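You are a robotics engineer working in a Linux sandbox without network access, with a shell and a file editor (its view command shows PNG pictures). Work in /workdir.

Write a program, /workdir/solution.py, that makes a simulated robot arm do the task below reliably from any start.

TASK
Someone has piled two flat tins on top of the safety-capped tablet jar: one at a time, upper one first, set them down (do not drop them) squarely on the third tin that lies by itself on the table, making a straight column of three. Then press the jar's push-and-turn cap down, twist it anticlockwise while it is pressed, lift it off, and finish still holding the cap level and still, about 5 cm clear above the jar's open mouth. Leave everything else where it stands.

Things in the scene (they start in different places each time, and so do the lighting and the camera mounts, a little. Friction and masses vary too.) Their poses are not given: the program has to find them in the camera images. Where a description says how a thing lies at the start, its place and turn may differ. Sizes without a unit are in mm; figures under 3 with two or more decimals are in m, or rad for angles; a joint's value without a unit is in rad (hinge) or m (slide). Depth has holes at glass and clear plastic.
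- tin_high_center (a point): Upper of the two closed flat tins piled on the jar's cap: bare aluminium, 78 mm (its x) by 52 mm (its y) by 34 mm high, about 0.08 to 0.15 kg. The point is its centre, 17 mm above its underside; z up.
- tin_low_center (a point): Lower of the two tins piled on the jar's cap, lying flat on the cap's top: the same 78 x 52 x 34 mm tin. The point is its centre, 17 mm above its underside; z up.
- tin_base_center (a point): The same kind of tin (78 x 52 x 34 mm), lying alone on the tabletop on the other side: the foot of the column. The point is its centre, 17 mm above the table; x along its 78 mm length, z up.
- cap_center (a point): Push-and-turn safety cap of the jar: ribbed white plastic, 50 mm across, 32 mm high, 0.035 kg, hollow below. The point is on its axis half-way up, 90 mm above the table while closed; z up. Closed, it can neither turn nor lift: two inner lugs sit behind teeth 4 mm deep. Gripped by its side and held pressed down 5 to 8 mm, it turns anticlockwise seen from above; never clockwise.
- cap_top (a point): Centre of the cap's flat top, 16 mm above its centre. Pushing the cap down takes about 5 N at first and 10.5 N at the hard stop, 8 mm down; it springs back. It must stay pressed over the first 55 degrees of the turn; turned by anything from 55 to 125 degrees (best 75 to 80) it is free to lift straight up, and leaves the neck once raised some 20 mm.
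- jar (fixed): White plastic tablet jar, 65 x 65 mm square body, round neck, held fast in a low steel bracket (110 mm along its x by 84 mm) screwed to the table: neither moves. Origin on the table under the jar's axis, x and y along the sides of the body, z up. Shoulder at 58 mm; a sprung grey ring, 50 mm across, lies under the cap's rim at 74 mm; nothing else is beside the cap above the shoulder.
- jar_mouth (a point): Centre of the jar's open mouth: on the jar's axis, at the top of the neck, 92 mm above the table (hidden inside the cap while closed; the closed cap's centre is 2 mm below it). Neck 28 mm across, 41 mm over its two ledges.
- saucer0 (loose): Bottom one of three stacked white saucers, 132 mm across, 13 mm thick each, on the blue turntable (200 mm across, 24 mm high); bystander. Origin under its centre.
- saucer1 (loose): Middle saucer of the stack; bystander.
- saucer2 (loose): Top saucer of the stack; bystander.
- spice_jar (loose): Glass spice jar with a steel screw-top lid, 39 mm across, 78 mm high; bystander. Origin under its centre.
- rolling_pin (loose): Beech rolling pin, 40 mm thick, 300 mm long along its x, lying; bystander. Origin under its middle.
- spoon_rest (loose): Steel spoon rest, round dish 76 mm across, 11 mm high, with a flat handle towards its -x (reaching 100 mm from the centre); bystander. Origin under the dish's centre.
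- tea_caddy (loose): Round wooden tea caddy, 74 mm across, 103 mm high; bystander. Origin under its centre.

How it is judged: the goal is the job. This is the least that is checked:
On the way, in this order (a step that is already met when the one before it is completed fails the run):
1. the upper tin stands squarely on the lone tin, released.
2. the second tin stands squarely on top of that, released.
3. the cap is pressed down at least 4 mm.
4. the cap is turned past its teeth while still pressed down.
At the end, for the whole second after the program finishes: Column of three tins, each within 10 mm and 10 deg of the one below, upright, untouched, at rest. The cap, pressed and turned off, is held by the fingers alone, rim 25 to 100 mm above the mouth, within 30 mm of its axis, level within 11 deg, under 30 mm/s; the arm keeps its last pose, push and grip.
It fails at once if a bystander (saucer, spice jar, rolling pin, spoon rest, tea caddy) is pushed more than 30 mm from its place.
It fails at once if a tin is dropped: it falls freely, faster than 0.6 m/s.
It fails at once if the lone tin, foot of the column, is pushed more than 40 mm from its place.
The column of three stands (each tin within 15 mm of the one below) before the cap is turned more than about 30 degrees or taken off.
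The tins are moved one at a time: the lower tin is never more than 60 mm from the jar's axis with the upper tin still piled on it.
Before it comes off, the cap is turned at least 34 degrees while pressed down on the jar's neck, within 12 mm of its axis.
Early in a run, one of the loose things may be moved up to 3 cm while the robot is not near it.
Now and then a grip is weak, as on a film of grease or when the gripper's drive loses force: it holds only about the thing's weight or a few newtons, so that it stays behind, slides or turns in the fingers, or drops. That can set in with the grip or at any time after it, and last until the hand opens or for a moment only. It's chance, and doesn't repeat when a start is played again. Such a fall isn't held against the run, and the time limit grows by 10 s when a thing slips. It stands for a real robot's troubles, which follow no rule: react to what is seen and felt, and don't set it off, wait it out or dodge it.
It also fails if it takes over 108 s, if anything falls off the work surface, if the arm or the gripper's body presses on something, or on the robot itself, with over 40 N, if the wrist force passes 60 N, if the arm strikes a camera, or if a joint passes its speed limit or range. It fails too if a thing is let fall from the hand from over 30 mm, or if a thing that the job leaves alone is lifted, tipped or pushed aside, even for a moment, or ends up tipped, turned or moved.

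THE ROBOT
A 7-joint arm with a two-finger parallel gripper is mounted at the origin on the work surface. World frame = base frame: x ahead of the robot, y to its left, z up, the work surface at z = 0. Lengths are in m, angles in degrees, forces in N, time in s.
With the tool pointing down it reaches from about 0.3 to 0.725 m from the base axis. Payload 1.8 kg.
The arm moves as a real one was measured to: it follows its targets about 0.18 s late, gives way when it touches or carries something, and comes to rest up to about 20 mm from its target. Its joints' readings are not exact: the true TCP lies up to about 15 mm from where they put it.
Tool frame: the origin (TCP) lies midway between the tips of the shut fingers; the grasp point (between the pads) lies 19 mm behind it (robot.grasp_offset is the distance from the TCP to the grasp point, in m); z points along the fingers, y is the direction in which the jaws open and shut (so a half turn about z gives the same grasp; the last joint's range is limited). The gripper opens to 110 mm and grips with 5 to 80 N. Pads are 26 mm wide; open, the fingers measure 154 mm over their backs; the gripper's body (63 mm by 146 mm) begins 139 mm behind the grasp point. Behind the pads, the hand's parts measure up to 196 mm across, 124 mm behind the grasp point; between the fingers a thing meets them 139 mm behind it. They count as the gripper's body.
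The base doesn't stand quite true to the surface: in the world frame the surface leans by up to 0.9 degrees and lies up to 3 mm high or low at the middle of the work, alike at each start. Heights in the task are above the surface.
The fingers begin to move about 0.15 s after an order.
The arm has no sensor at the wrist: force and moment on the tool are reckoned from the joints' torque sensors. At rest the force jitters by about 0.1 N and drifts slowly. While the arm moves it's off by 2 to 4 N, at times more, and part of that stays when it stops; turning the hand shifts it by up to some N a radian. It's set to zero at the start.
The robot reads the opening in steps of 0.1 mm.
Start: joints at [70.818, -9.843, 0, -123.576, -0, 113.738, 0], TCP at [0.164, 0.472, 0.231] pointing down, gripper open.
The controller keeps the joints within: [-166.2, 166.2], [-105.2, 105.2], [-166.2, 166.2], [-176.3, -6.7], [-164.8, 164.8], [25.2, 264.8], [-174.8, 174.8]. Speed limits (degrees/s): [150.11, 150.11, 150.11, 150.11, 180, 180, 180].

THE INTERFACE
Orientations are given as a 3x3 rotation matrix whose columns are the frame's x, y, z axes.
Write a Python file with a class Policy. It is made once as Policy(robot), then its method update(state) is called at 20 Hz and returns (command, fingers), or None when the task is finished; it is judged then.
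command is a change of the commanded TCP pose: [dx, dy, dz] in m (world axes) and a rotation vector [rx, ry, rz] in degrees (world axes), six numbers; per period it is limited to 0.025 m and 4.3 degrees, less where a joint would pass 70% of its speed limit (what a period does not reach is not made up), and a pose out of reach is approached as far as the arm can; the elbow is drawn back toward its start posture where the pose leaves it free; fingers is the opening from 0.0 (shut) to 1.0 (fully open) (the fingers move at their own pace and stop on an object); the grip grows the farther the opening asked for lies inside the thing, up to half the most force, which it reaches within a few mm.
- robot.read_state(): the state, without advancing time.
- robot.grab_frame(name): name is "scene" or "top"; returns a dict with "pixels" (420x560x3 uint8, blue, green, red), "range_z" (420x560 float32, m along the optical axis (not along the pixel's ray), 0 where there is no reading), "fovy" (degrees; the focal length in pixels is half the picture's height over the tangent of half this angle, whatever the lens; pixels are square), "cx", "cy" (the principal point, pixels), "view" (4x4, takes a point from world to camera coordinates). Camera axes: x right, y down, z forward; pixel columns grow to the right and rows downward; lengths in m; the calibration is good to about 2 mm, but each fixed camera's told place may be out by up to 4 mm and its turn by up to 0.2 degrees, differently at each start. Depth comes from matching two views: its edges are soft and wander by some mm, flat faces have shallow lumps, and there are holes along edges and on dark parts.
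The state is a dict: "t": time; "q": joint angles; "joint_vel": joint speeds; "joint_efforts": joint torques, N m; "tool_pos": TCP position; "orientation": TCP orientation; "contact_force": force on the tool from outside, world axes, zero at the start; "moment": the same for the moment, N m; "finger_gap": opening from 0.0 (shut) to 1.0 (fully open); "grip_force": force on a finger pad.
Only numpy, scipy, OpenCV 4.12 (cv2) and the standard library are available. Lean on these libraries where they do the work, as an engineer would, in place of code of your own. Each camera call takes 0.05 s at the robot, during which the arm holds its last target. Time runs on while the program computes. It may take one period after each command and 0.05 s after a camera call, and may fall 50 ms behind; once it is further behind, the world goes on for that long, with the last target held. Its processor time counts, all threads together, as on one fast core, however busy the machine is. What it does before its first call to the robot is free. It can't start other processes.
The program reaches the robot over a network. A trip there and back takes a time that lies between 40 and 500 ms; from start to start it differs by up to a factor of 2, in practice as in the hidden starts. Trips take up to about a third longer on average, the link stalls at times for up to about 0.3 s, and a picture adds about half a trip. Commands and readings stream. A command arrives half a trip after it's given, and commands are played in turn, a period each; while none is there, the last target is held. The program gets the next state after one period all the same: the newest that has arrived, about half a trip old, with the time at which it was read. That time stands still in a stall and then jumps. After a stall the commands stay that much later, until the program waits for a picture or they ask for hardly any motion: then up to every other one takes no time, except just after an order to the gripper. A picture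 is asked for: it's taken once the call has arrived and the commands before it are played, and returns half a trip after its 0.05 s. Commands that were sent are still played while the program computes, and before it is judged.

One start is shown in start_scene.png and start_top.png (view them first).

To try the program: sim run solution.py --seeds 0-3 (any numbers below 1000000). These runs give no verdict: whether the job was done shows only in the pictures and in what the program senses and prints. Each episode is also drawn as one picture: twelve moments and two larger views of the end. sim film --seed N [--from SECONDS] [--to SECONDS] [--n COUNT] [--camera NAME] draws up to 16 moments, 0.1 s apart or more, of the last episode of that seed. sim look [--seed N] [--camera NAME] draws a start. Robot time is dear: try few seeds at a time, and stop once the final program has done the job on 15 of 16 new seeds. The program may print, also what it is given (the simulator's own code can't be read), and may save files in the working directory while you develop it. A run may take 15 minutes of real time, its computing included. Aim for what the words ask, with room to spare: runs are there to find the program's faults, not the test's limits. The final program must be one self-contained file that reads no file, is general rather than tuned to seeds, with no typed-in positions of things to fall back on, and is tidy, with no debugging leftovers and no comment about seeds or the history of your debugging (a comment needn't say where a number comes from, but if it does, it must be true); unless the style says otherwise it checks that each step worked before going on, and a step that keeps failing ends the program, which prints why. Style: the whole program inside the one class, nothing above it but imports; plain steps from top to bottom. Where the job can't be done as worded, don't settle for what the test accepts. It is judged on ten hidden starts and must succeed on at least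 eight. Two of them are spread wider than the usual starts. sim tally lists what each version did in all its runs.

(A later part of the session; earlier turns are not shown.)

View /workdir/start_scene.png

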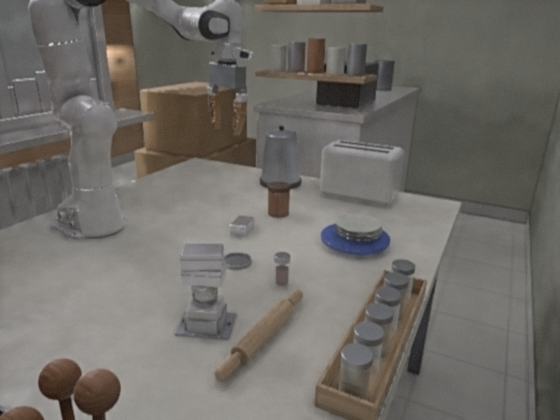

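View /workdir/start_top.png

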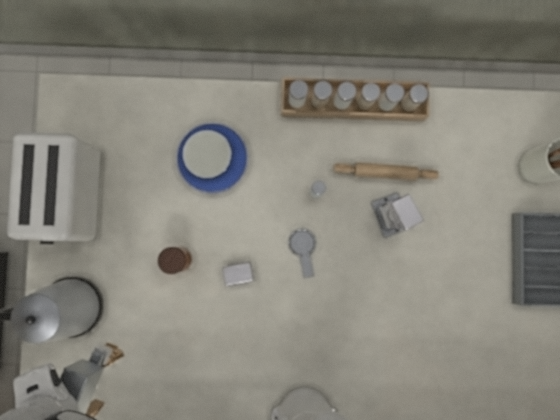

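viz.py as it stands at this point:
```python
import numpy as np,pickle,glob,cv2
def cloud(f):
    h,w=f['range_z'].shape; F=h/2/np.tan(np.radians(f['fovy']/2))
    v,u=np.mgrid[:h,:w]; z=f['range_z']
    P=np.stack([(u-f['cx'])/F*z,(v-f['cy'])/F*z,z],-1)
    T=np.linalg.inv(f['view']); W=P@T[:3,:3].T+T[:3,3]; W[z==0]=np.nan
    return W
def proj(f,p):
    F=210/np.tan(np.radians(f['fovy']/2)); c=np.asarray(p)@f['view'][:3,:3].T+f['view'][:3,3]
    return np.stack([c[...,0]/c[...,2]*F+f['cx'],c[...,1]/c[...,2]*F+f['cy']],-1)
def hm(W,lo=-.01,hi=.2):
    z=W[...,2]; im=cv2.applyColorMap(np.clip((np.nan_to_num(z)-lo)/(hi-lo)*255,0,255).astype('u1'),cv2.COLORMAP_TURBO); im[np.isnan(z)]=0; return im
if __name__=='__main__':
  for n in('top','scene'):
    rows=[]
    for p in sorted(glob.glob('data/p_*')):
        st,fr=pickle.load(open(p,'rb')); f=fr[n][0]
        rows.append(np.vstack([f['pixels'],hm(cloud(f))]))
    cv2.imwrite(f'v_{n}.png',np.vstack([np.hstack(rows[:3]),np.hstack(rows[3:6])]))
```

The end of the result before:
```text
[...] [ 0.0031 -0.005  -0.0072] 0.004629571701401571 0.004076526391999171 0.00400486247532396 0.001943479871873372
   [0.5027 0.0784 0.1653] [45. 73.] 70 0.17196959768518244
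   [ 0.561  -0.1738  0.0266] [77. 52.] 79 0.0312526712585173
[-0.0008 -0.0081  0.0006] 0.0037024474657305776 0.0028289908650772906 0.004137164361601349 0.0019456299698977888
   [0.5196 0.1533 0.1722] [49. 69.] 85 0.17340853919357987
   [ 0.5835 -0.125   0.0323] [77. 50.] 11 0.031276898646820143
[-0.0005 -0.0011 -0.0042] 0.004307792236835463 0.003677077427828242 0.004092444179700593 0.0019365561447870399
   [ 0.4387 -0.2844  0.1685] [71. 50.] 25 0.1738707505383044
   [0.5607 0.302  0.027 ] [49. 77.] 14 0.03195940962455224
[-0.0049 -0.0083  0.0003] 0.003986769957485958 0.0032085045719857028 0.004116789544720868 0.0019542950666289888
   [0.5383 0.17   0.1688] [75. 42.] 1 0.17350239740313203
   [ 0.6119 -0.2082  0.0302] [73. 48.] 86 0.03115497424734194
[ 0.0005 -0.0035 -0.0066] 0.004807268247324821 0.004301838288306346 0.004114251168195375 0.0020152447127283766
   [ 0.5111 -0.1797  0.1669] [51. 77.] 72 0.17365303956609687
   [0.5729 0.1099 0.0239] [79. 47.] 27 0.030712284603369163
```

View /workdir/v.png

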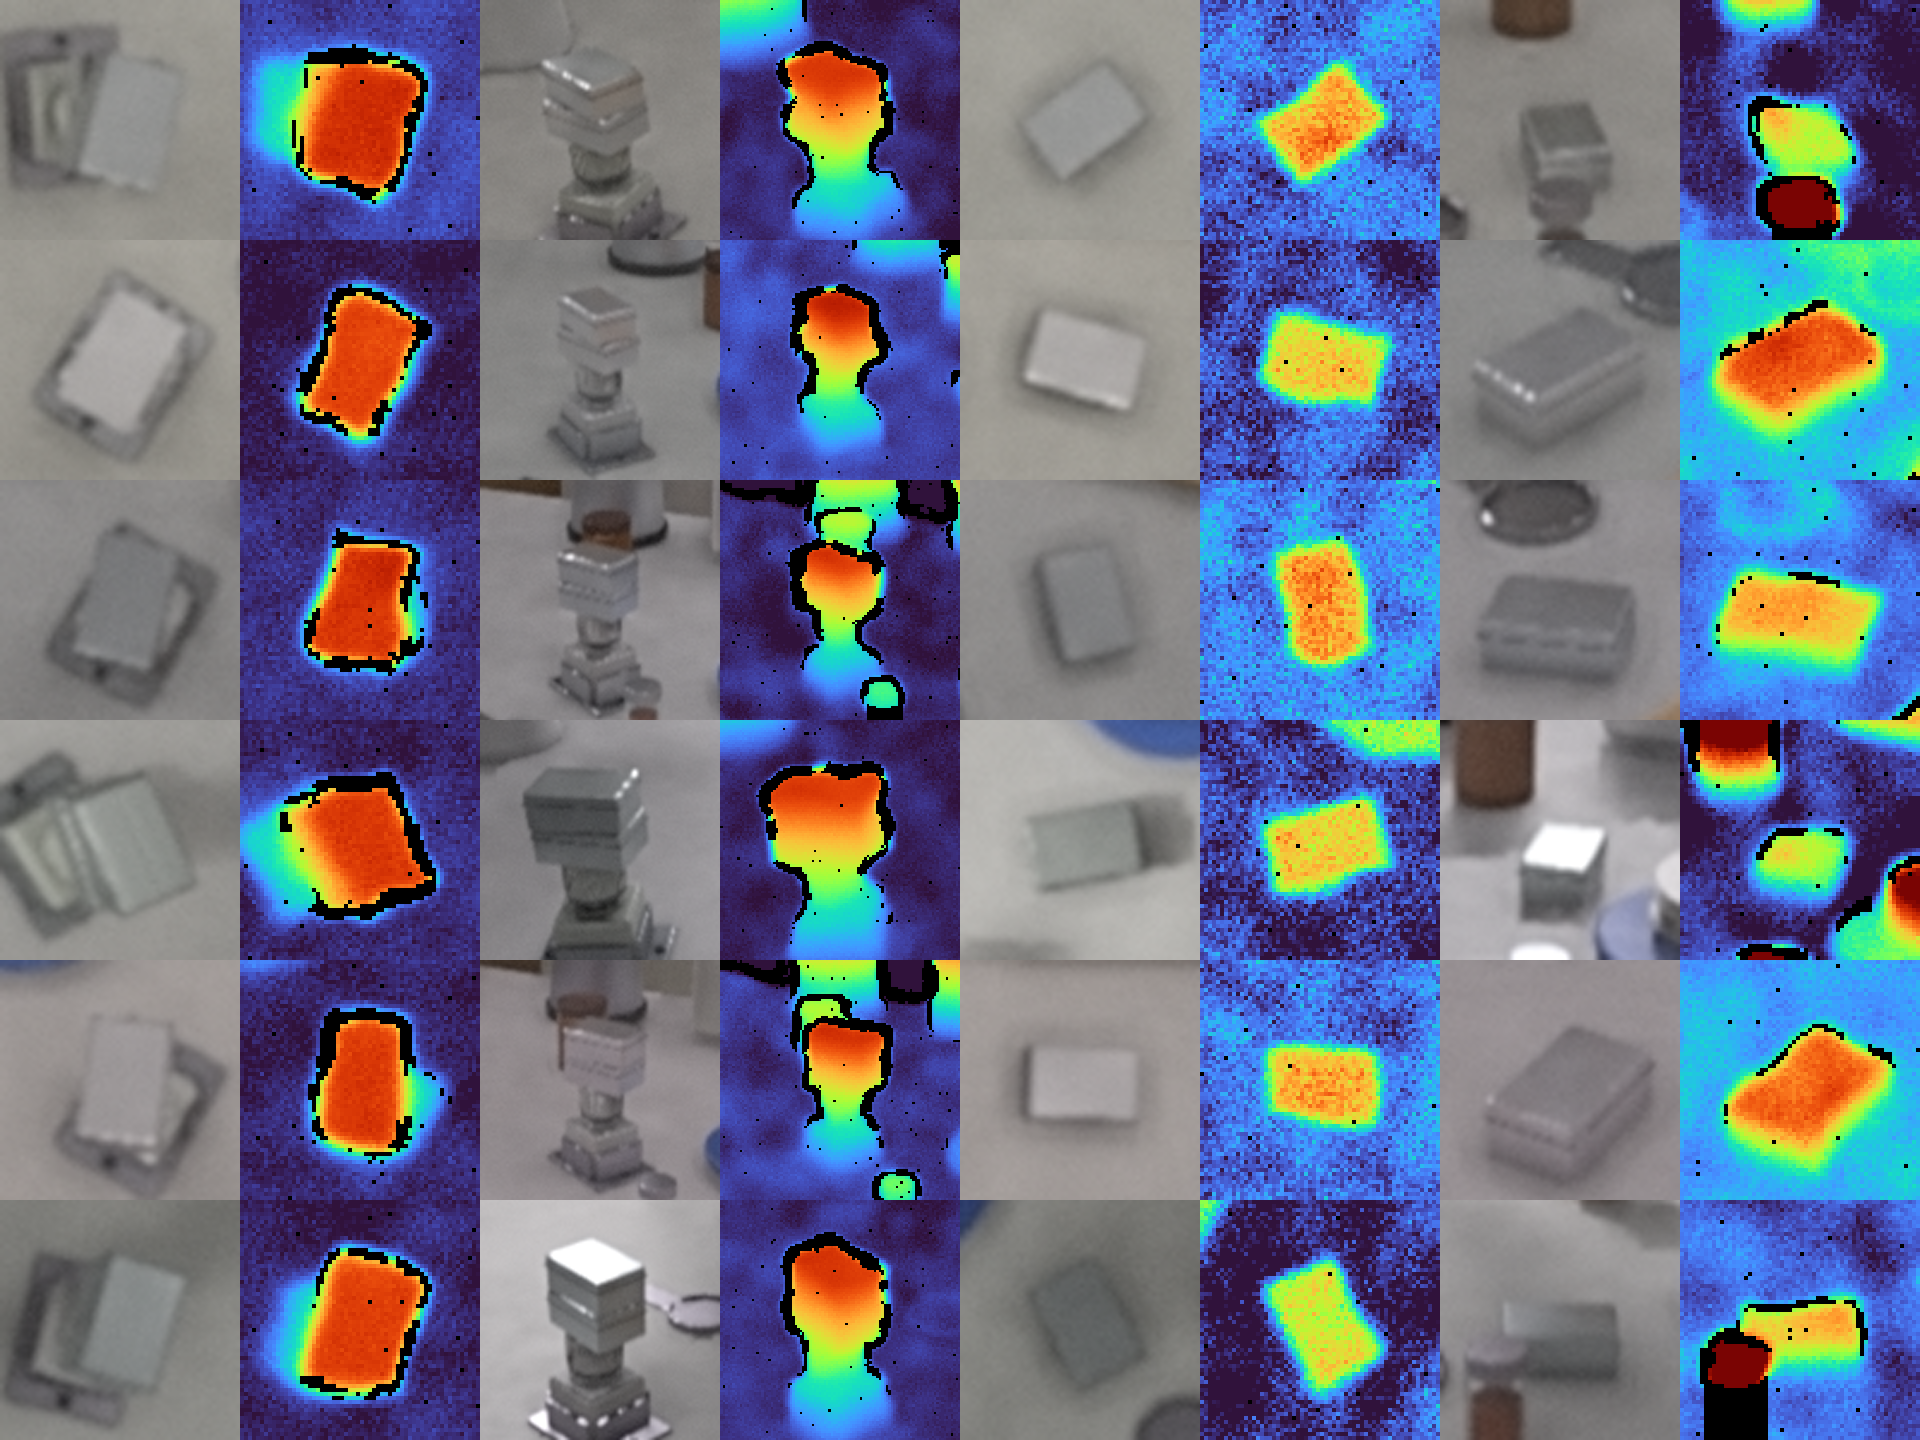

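```bash
cd /workdir; cat > probe2.py <<'E'
import numpy as np, pickle, time, os, cv2
from scipy import ndimage as ni
from scipy.spatial.transform import Rotation as Rot
def cloud(f):
    h,w=f['range_z'].shape; F=h/2/np.tan(np.radians(f['fovy']/2))
    v,u=np.mgrid[:h,:w]; z=f['range_z']
    P=np.stack([(u-f['cx'])/F*z,(v-f['cy'])/F*z,z],-1)
    T=np.linalg.inv(f['view']); W=P@T[:3,:3].T+T[:3,3]; W[z==0]=np.nan
    return W
def down(yaw,tilt=0):
    return (Rot.from_euler('y',-tilt,degrees=True)*Rot.from_euler('z',yaw,degrees=True)*Rot.from_euler('x',180,degrees=True))
class Policy:
    def __init__(s, robot):
        s.r=robot; s.g=s.run(); s.log=[]; s.pics=[]; s.f=1.0
    def update(s,st):
        s.st=st
        c=next(s.g,None)
        if c is None:
            pickle.dump((s.log,s.pics),open(f'/workdir/data/m_{int(time.time())}_{os.getpid()}.pkl','wb')); return None
        s.log.append((st,s.p.copy(),s.R.as_matrix(),s.f))
        return c,s.f
    def move(s,p,R,v=.25,w=60):
        p0,R0=s.p.copy(),s.R; rv=(R*R0.inv()).as_rotvec(degrees=True)
        T=max(np.linalg.norm(p-p0)/v,np.linalg.norm(rv)/w,.3)*1.57; n=int(T/.05)+1
        a=np.diff((1-np.cos(np.linspace(0,np.pi,n+1)))/2)
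        for d in a:
            s.p=s.p+(p-p0)*d; s.R=Rot.from_rotvec(rv*d,degrees=True)*s.R
            yield np.r_[(p-p0)*d,rv*d]
    def wait(s,t):
        for i in range(int(t/.05)): yield np.zeros(6)
    def snap(s,tag):
        fr={n:s.r.grab_frame(n) for n in('top','scene')}
        st=s.r.read_state(); s.pics.append((tag,st,fr))
        print(tag,round(st['t'],2),np.round((st['tool_pos']-s.p)*1e3,1),np.round((Rot.from_matrix(st['orientation'])*s.R.inv()).as_rotvec(degrees=True),2),np.round(st['contact_force'],1),np.round(st['q']))
    def run(s):
        s.p=np.array([.164,.472,.231]); s.R=down(70.818)
        s.snap('start')
        W=cloud(s.pics[0][2]['top']); z=np.nan_to_num(W[...,2]); roi=(W[...,0]>.3)&(W[...,0]<.75)&(abs(W[...,1])<.38)
        out=[]
        for lo,hi in((.15,.19),(.016,.042)):
            l,n=ni.label(ni.binary_opening(roi&(ni.median_filter(z,3)>lo)&(z<hi)))
            for i in range(1,n+1):
                P=W[l==i]
                if len(P)<150: continue
                rc=cv2.minAreaRect((P[:,:2]*1000).astype('f4'))
                if abs(max(rc[1])-76)<15 and abs(min(rc[1])-50)<15:
                    out.append((P.mean(0),((rc[2]+(90 if rc[1][1]>rc[1][0] else 0))+90)%180-90)); break
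        print(out)
        (pp,py),(bp,by)=out
        yield from s.move(s.p+[0,0,.06],s.R)
        for tag,p,yaw,tilt,f in[('pile',pp+[0,0,.04],py,0,1),('pile_c',pp+[0,0,.04],py,0,.47),('pile_s',pp+[0,0,.04],py,0,0),('pile_t',pp+[0,0,.05],py,30,0),('pile90',pp+[0,0,.04],py+70,0,.7),
            ('base_hi',np.r_[bp[:2],.22],by,0,.7),('base',np.r_[bp[:2],.12],by,0,.47),('base_s',np.r_[bp[:2],.12],by,0,0),('base_t',np.r_[bp[:2],.13],by,30,0)]:
            s.f=f
            yield from s.move(p,down(yaw,tilt)); yield from s.wait(1.2); s.snap(tag)
        yield from s.move(s.p+[0,0,.03],down(by)); yield from s.wait(1)
        for ax in range(3):
            for d in(.002,.002,.002,-.002,-.002,-.002):
                yield from s.move(s.p+np.eye(3)[ax]*d,s.R); yield from s.wait(.5)
E
sim run probe2.py --seeds 0-1; ls pics
```

```text
seed 0: ran (51.76 s, 0.07 s of it while the program computed)
  peaks (forces smoothed over 0.04 s; joint_speed as a share of its limit): {'wrist_N': 1.92, 'joint_speed': 0.54}
  printed:
    start 0.7 [ 0.1 -0.2 -3.4] [-0.37  0.13  0.  ] [-0.2 -0.2  0.1] [  71.   -9.    0. -124.   -0.  114.   -0.]
    [(array([0.50276758, 0.07923149, 0.16472206]), -24.82849884033203), (array([ 0.56274133, -0.17187025,  0.02534557]), 76.19245910644531)]
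    pile 6.64 [-6.3 -4.5 -5.1] [-0.82  0.73  1.03] [  5.3 -10.3  -0.9] [  20.   -7.  -11. -125.   -2.  117.   34.]
    pile_c 9.12 [-6.4 -4.4 -5.1] [-0.89  0.73  0.62] [  5.7 -10.   -0.8] [  16.   -7.   -6. -125.   -2.  117.   34.]
    pile_s 11.66 [-6.5 -4.3 -5.1] [-0.93  0.72  0.4 ] [  5.6 -10.5  -0.6] [  13.   -7.   -4. -125.   -1.  117.   34.]
    pile_t 14.45 [-1.6  2.2 -7.2] [-0.08  1.57  0.78] [ 5.4 -9.9  3.3] [   8.  -30.    3. -158.   -9.  156.   42.]
    pile90 18.38 [ 2.  -1.9 -7.1] [-0.65 -0.86 -0.51] [ 2.3 -2.1 -1.2] [  18.   -7.   -9. -126.   -2.  119.  -34.]
    base_hi 22.11 [ 0.9 -0.  -8. ] [-0.52 -0.4  -0.42] [-1.3  0.4 -0.3] [  -7.    6.  -11. -108.    1.  114.  -93.]
    base 24.83 [-3.   0.3 -9.9] [-0.14  1.52 -0.4 ] [-1.5 -0.5 -0.1] [ -11.   13.   -6. -114.    1.  125.  -93.]
    base_s 27.6 [ -2.5   2.2 -10. ] [ 0.33  1.38 -0.38] [-1.6 -1.6  0.3] [ -14.   13.   -3. -114.    1.  125.  -93.]
    base_t 30.43 [  2.    0.9 -10.1] [ 0.75  1.46 -0.15] [-1.3 -0.3 -0.4] [ -13.   -3.   -4. -145.   38.  167. -128.]
seed 1: ran (55.74 s, 0.07 s of it while the program computed)
  peaks (forces smoothed over 0.04 s; joint_speed as a share of its limit): {'wrist_N': 1.66, 'joint_speed': 0.54}
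  printed:
    start 0.62 [ 0.1 -0.2 -3.4] [-0.37  0.13 -0.  ] [-0.  -0.   0.1] [  71.   -9.    0. -124.    0.  114.   -0.]
    [(array([ 0.4364452 , -0.28765123,  0.16675862]), 22.800601959228516), (array([0.55964568, 0.30396175, 0.02538746]), -78.17930793762207)]
    pile 8.26 [-7.1  3.1 -5.3] [-0.19  1.16 -0.47] [-3.9  0.3  0.7] [ -14.   -5.  -19. -123.   -3.  117.  -54.]
    pile_c 10.75 [-7.3  3.1 -5.4] [-0.2   1.2  -0.48] [-3.8  0.3  1.1] [ -22.   -5.  -11. -123.   -2.  117.  -54.]
    pile_s 13.23 [-7.4  3.1 -5.4] [-0.2   1.22 -0.49] [-3.9 -0.2  1.2] [ -27.   -5.   -6. -123.   -2.  117.  -54.]
    pile_t 15.98 [-0.9  1.7 -6.9] [ 0.99  1.46 -0.06] [-7.1 -1.5 -2.2] [ -27.  -23.  -15. -149.   24.  145.  -81.]
    pile90 19.93 [ 2.8  4.  -7.8] [ 0.12 -0.68 -0.79] [0.9 0.3 0.3] [ -27.   -5.   -6. -123.   -0.  119. -125.]
    base_hi 26.38 [ 3.6 -3.5 -7.9] [-0.4  -0.85  0.85] [-7.9  8.3  0.2] [ 19.  15.  10. -96.  -4. 111. 108.]
    base 29.13 [  0.   -4.4 -10. ] [-1.13  0.84  0.52] [-7.4  7.4  1.2] [  24.   21.    5. -103.   -3.  122.  108.]
    base_s 31.66 [ -0.   -4.5 -10. ] [-1.23  0.8   0.06] [-7.5  7.6  0.9] [  26.   20.    3. -103.   -2.  122.  108.]
    base_t 34.4 [ 2.3 -1.5 -9.8] [-1.28  1.07  0.2 ] [-10.1   7.4  -3.5] [  35.    5.   -3. -133.  -43.  157.  146.]
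seed 0 drawn, picture: /workdir/pics/film_8_0.png
seed 1 drawn, picture: /workdir/pics/film_8_1.png
2 run
film_8_0.png
film_8_1.png
```

View /workdir/pics/film_8_0.png

```bash
cd /workdir; cat > z2.py <<'E'
from viz import *
for k,p in enumerate(sorted(glob.glob('data/m_*'))):
    log,pics=pickle.load(open(p,'rb')); cols=[]
    for tag,st,fr in pics:
        if tag in('pile_s','base_hi'): continue
        col=[]
        for cam in('scene','top'):
            f=fr[cam]; s=48; R=st['orientation']; t=st['tool_pos']
            u,v=proj(f,t-R[:,2]*.03).astype(int)+s
            im=cv2.copyMakeBorder(f['pixels'],s,s,s,s,0)[v-s:v+s,u-s:u+s]; d=cv2.copyMakeBorder(hm(cloud(f),t[2]-.1,t[2]+.15),s,s,s,s,0)[v-s:v+s,u-s:u+s]
            im=cv2.resize(im,(240,240),interpolation=cv2.INTER_CUBIC); d=cv2.resize(d,(240,240),interpolation=0)
            for sg in(-1,1):
                q=(proj(f,t+sg*R[:,1]*st['finger_gap']*.055)-[u-2*s,v-2*s]+.5)*2.5
                cv2.circle(im,tuple(q.astype(int)),2,(0,255,0),-1)
            col+=[im,d]
        cols.append(np.vstack(col))
    cv2.imwrite(f'v{k}.png',np.hstack(cols))
E
python3 z2.py
```

View /workdir/v0.png

View /workdir/v1.png

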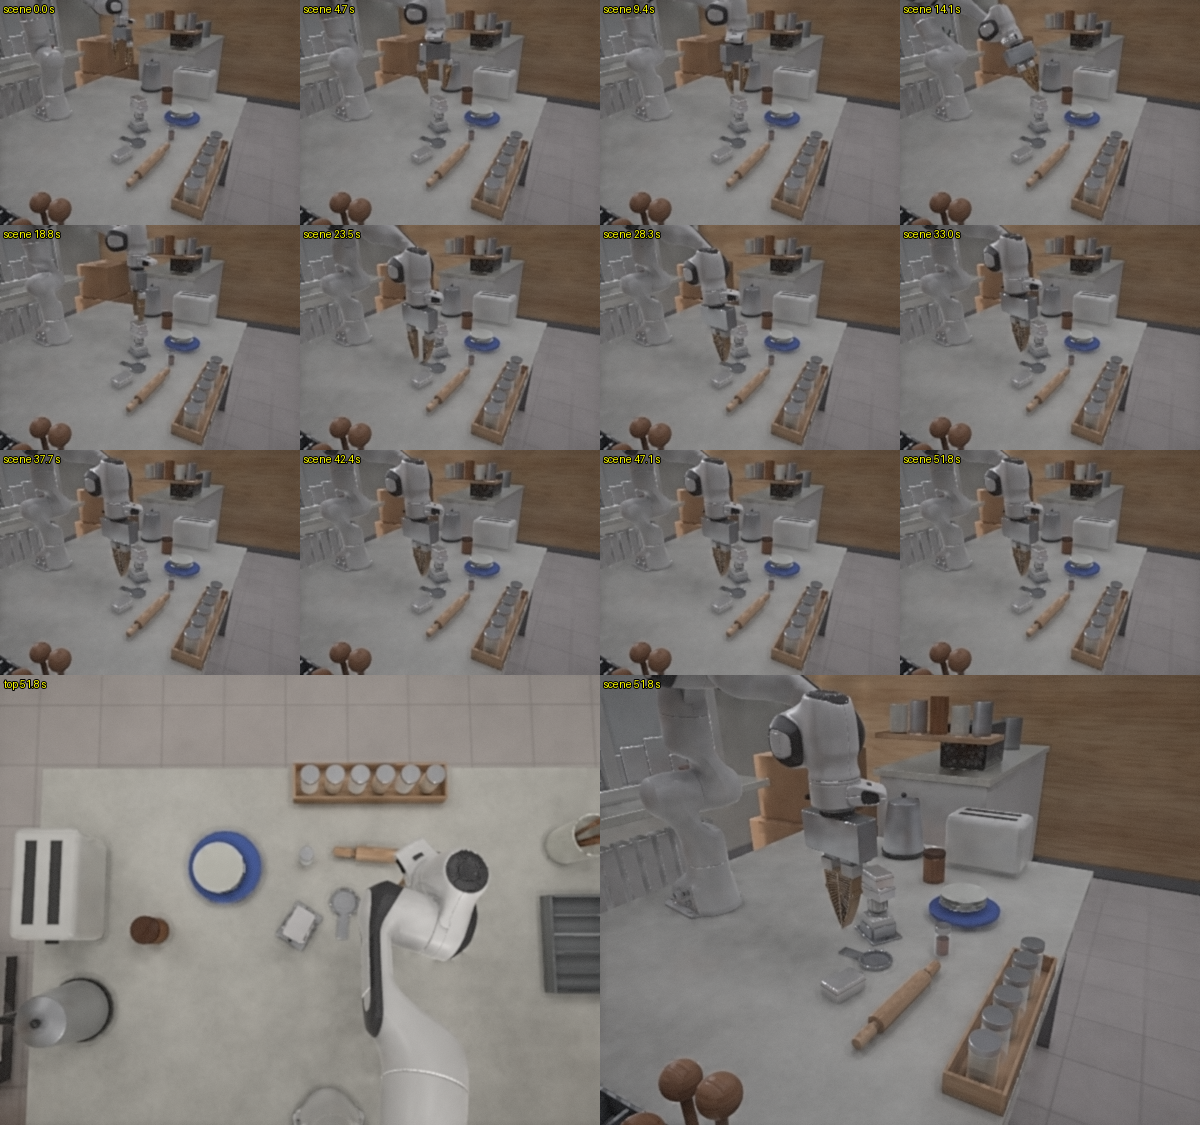

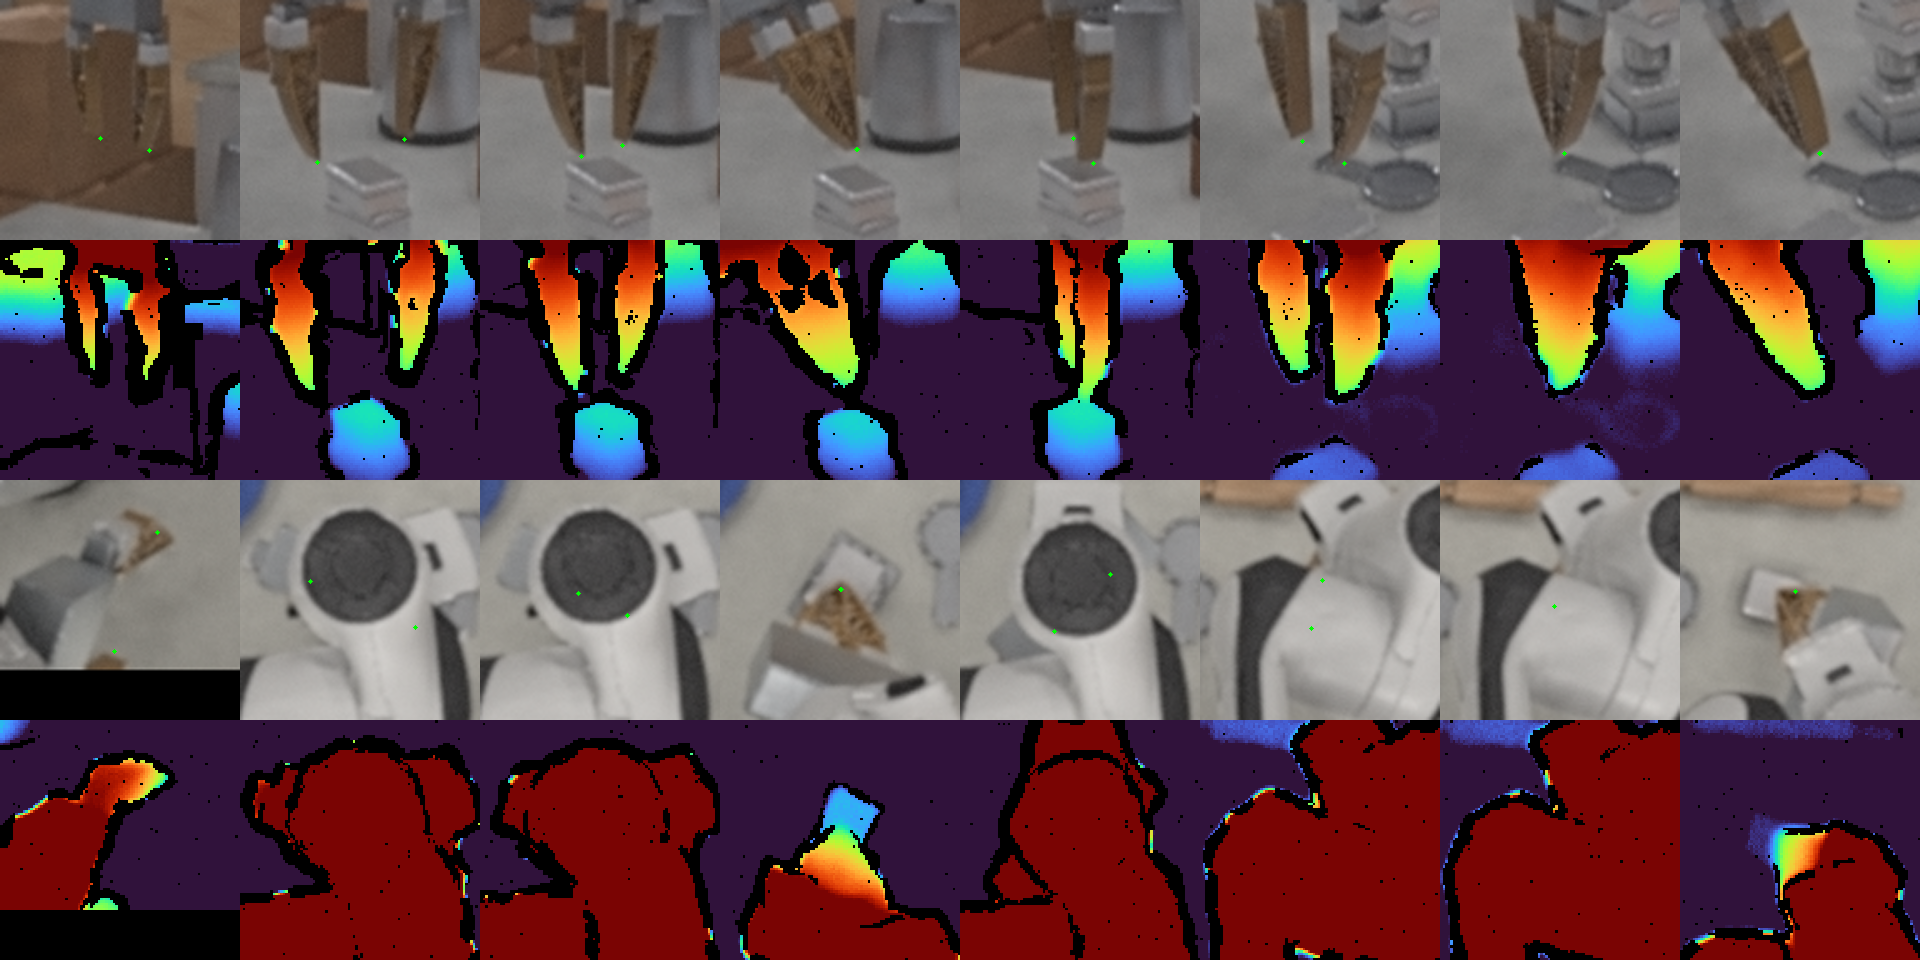

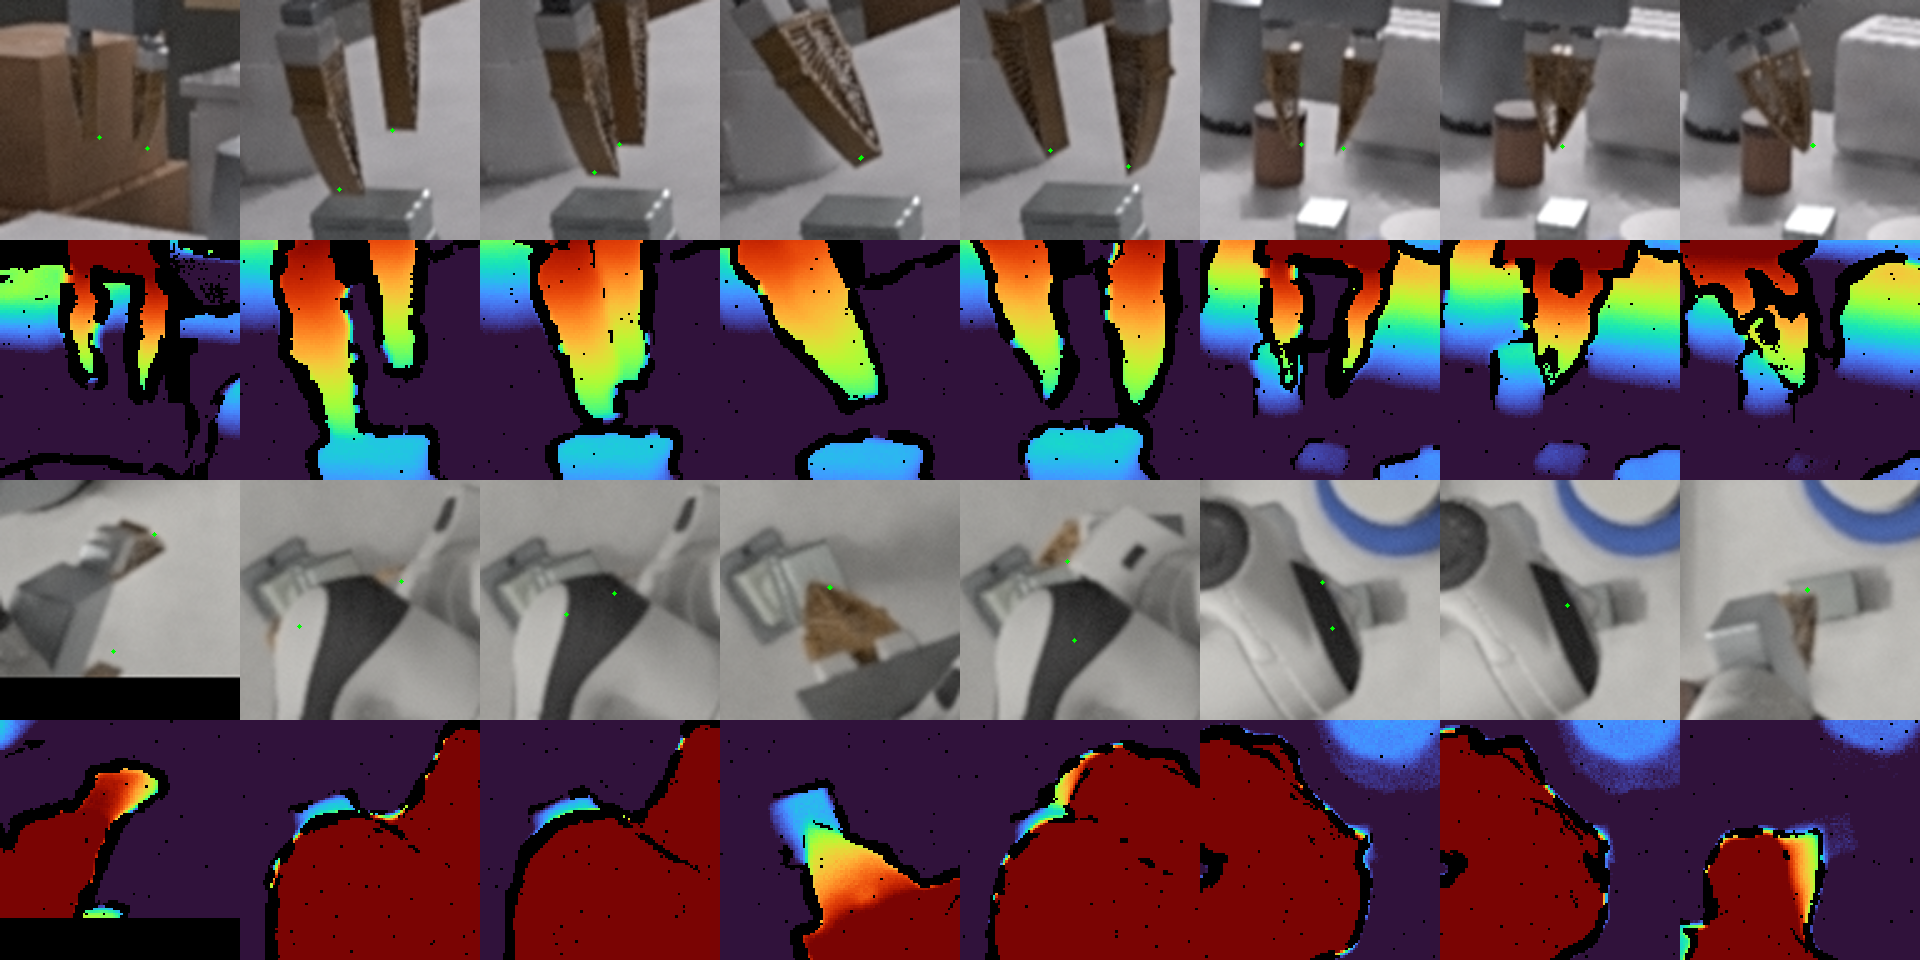

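```bash
cd /workdir; python3 -c "import matplotlib" ; cat > plot.py <<'E'
import numpy as np,cv2
def plot(panels,fn,W=1800,H=200):
    ims=[]
    cols=[(0,0,220),(0,150,0),(220,0,0),(0,0,0),(200,0,200),(0,160,200),(150,150,0)]
    for title,t,Y in panels:
        Y=np.asarray(Y).reshape(len(t),-1); t=np.asarray(t); im=np.full((H,W,3),255,'u1'); lo,hi=np.nanmin(Y),np.nanmax(Y)+1e-9
        X=lambda a:60+(a-t[0])/(t[-1]-t[0])*(W-70); Yy=lambda a:H-15-(a-lo)/(hi-lo)*(H-30)
        for s in range(int(t[0])+1,int(t[-1])+1,1+int((t[-1]-t[0])/50)):
            cv2.line(im,(int(X(s)),0),(int(X(s)),H),(230,230,230)); cv2.putText(im,str(s),(int(X(s)),H-2),0,.35,(0,0,0))
        for y in np.linspace(lo,hi,5):
            cv2.line(im,(60,int(Yy(y))),(W,int(Yy(y))),(230,230,230)); cv2.putText(im,f'{y:.1f}',(0,int(Yy(y))+4),0,.4,(0,0,0))
        for k in range(Y.shape[1]): cv2.polylines(im,[np.c_[X(t),Yy(Y[:,k])].astype('i4')],False,cols[k%7],1,cv2.LINE_AA)
        cv2.putText(im,title,(70,12),0,.5,(0,0,0)); ims.append(im)
    cv2.imwrite(fn,np.vstack(ims))
E
cat > z3.py <<'E'
from viz import *; from plot import plot
P=[]
for k,p in enumerate(sorted(glob.glob('data/m_*'))):
    log,pics=pickle.load(open(p,'rb'))
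    t=np.array([l[0]['t'] for l in log]); pos=np.array([l[0]['tool_pos'] for l in log])*1e3; c=np.array([l[1] for l in log])*1e3; F=np.array([l[0]['contact_force'] for l in log])
    n=-360
    P+=[('F',t,F),('gap',t,[[l[0]['finger_gap']*110,l[3]*110,l[0]['grip_force']] for l in log]),('small',t[n:],np.c_[pos[n:]-pos[n],c[n:]-c[n]]),('F small',t[n:],F[n:])]
plot(P,'v.png')
E
python3 z3.py
```

View /workdir/v.png

```text
Traceback (most recent call last):
  File "<string>", line 1, in <module>
    import matplotlib
ModuleNotFoundError: No module named 'matplotlib'
```

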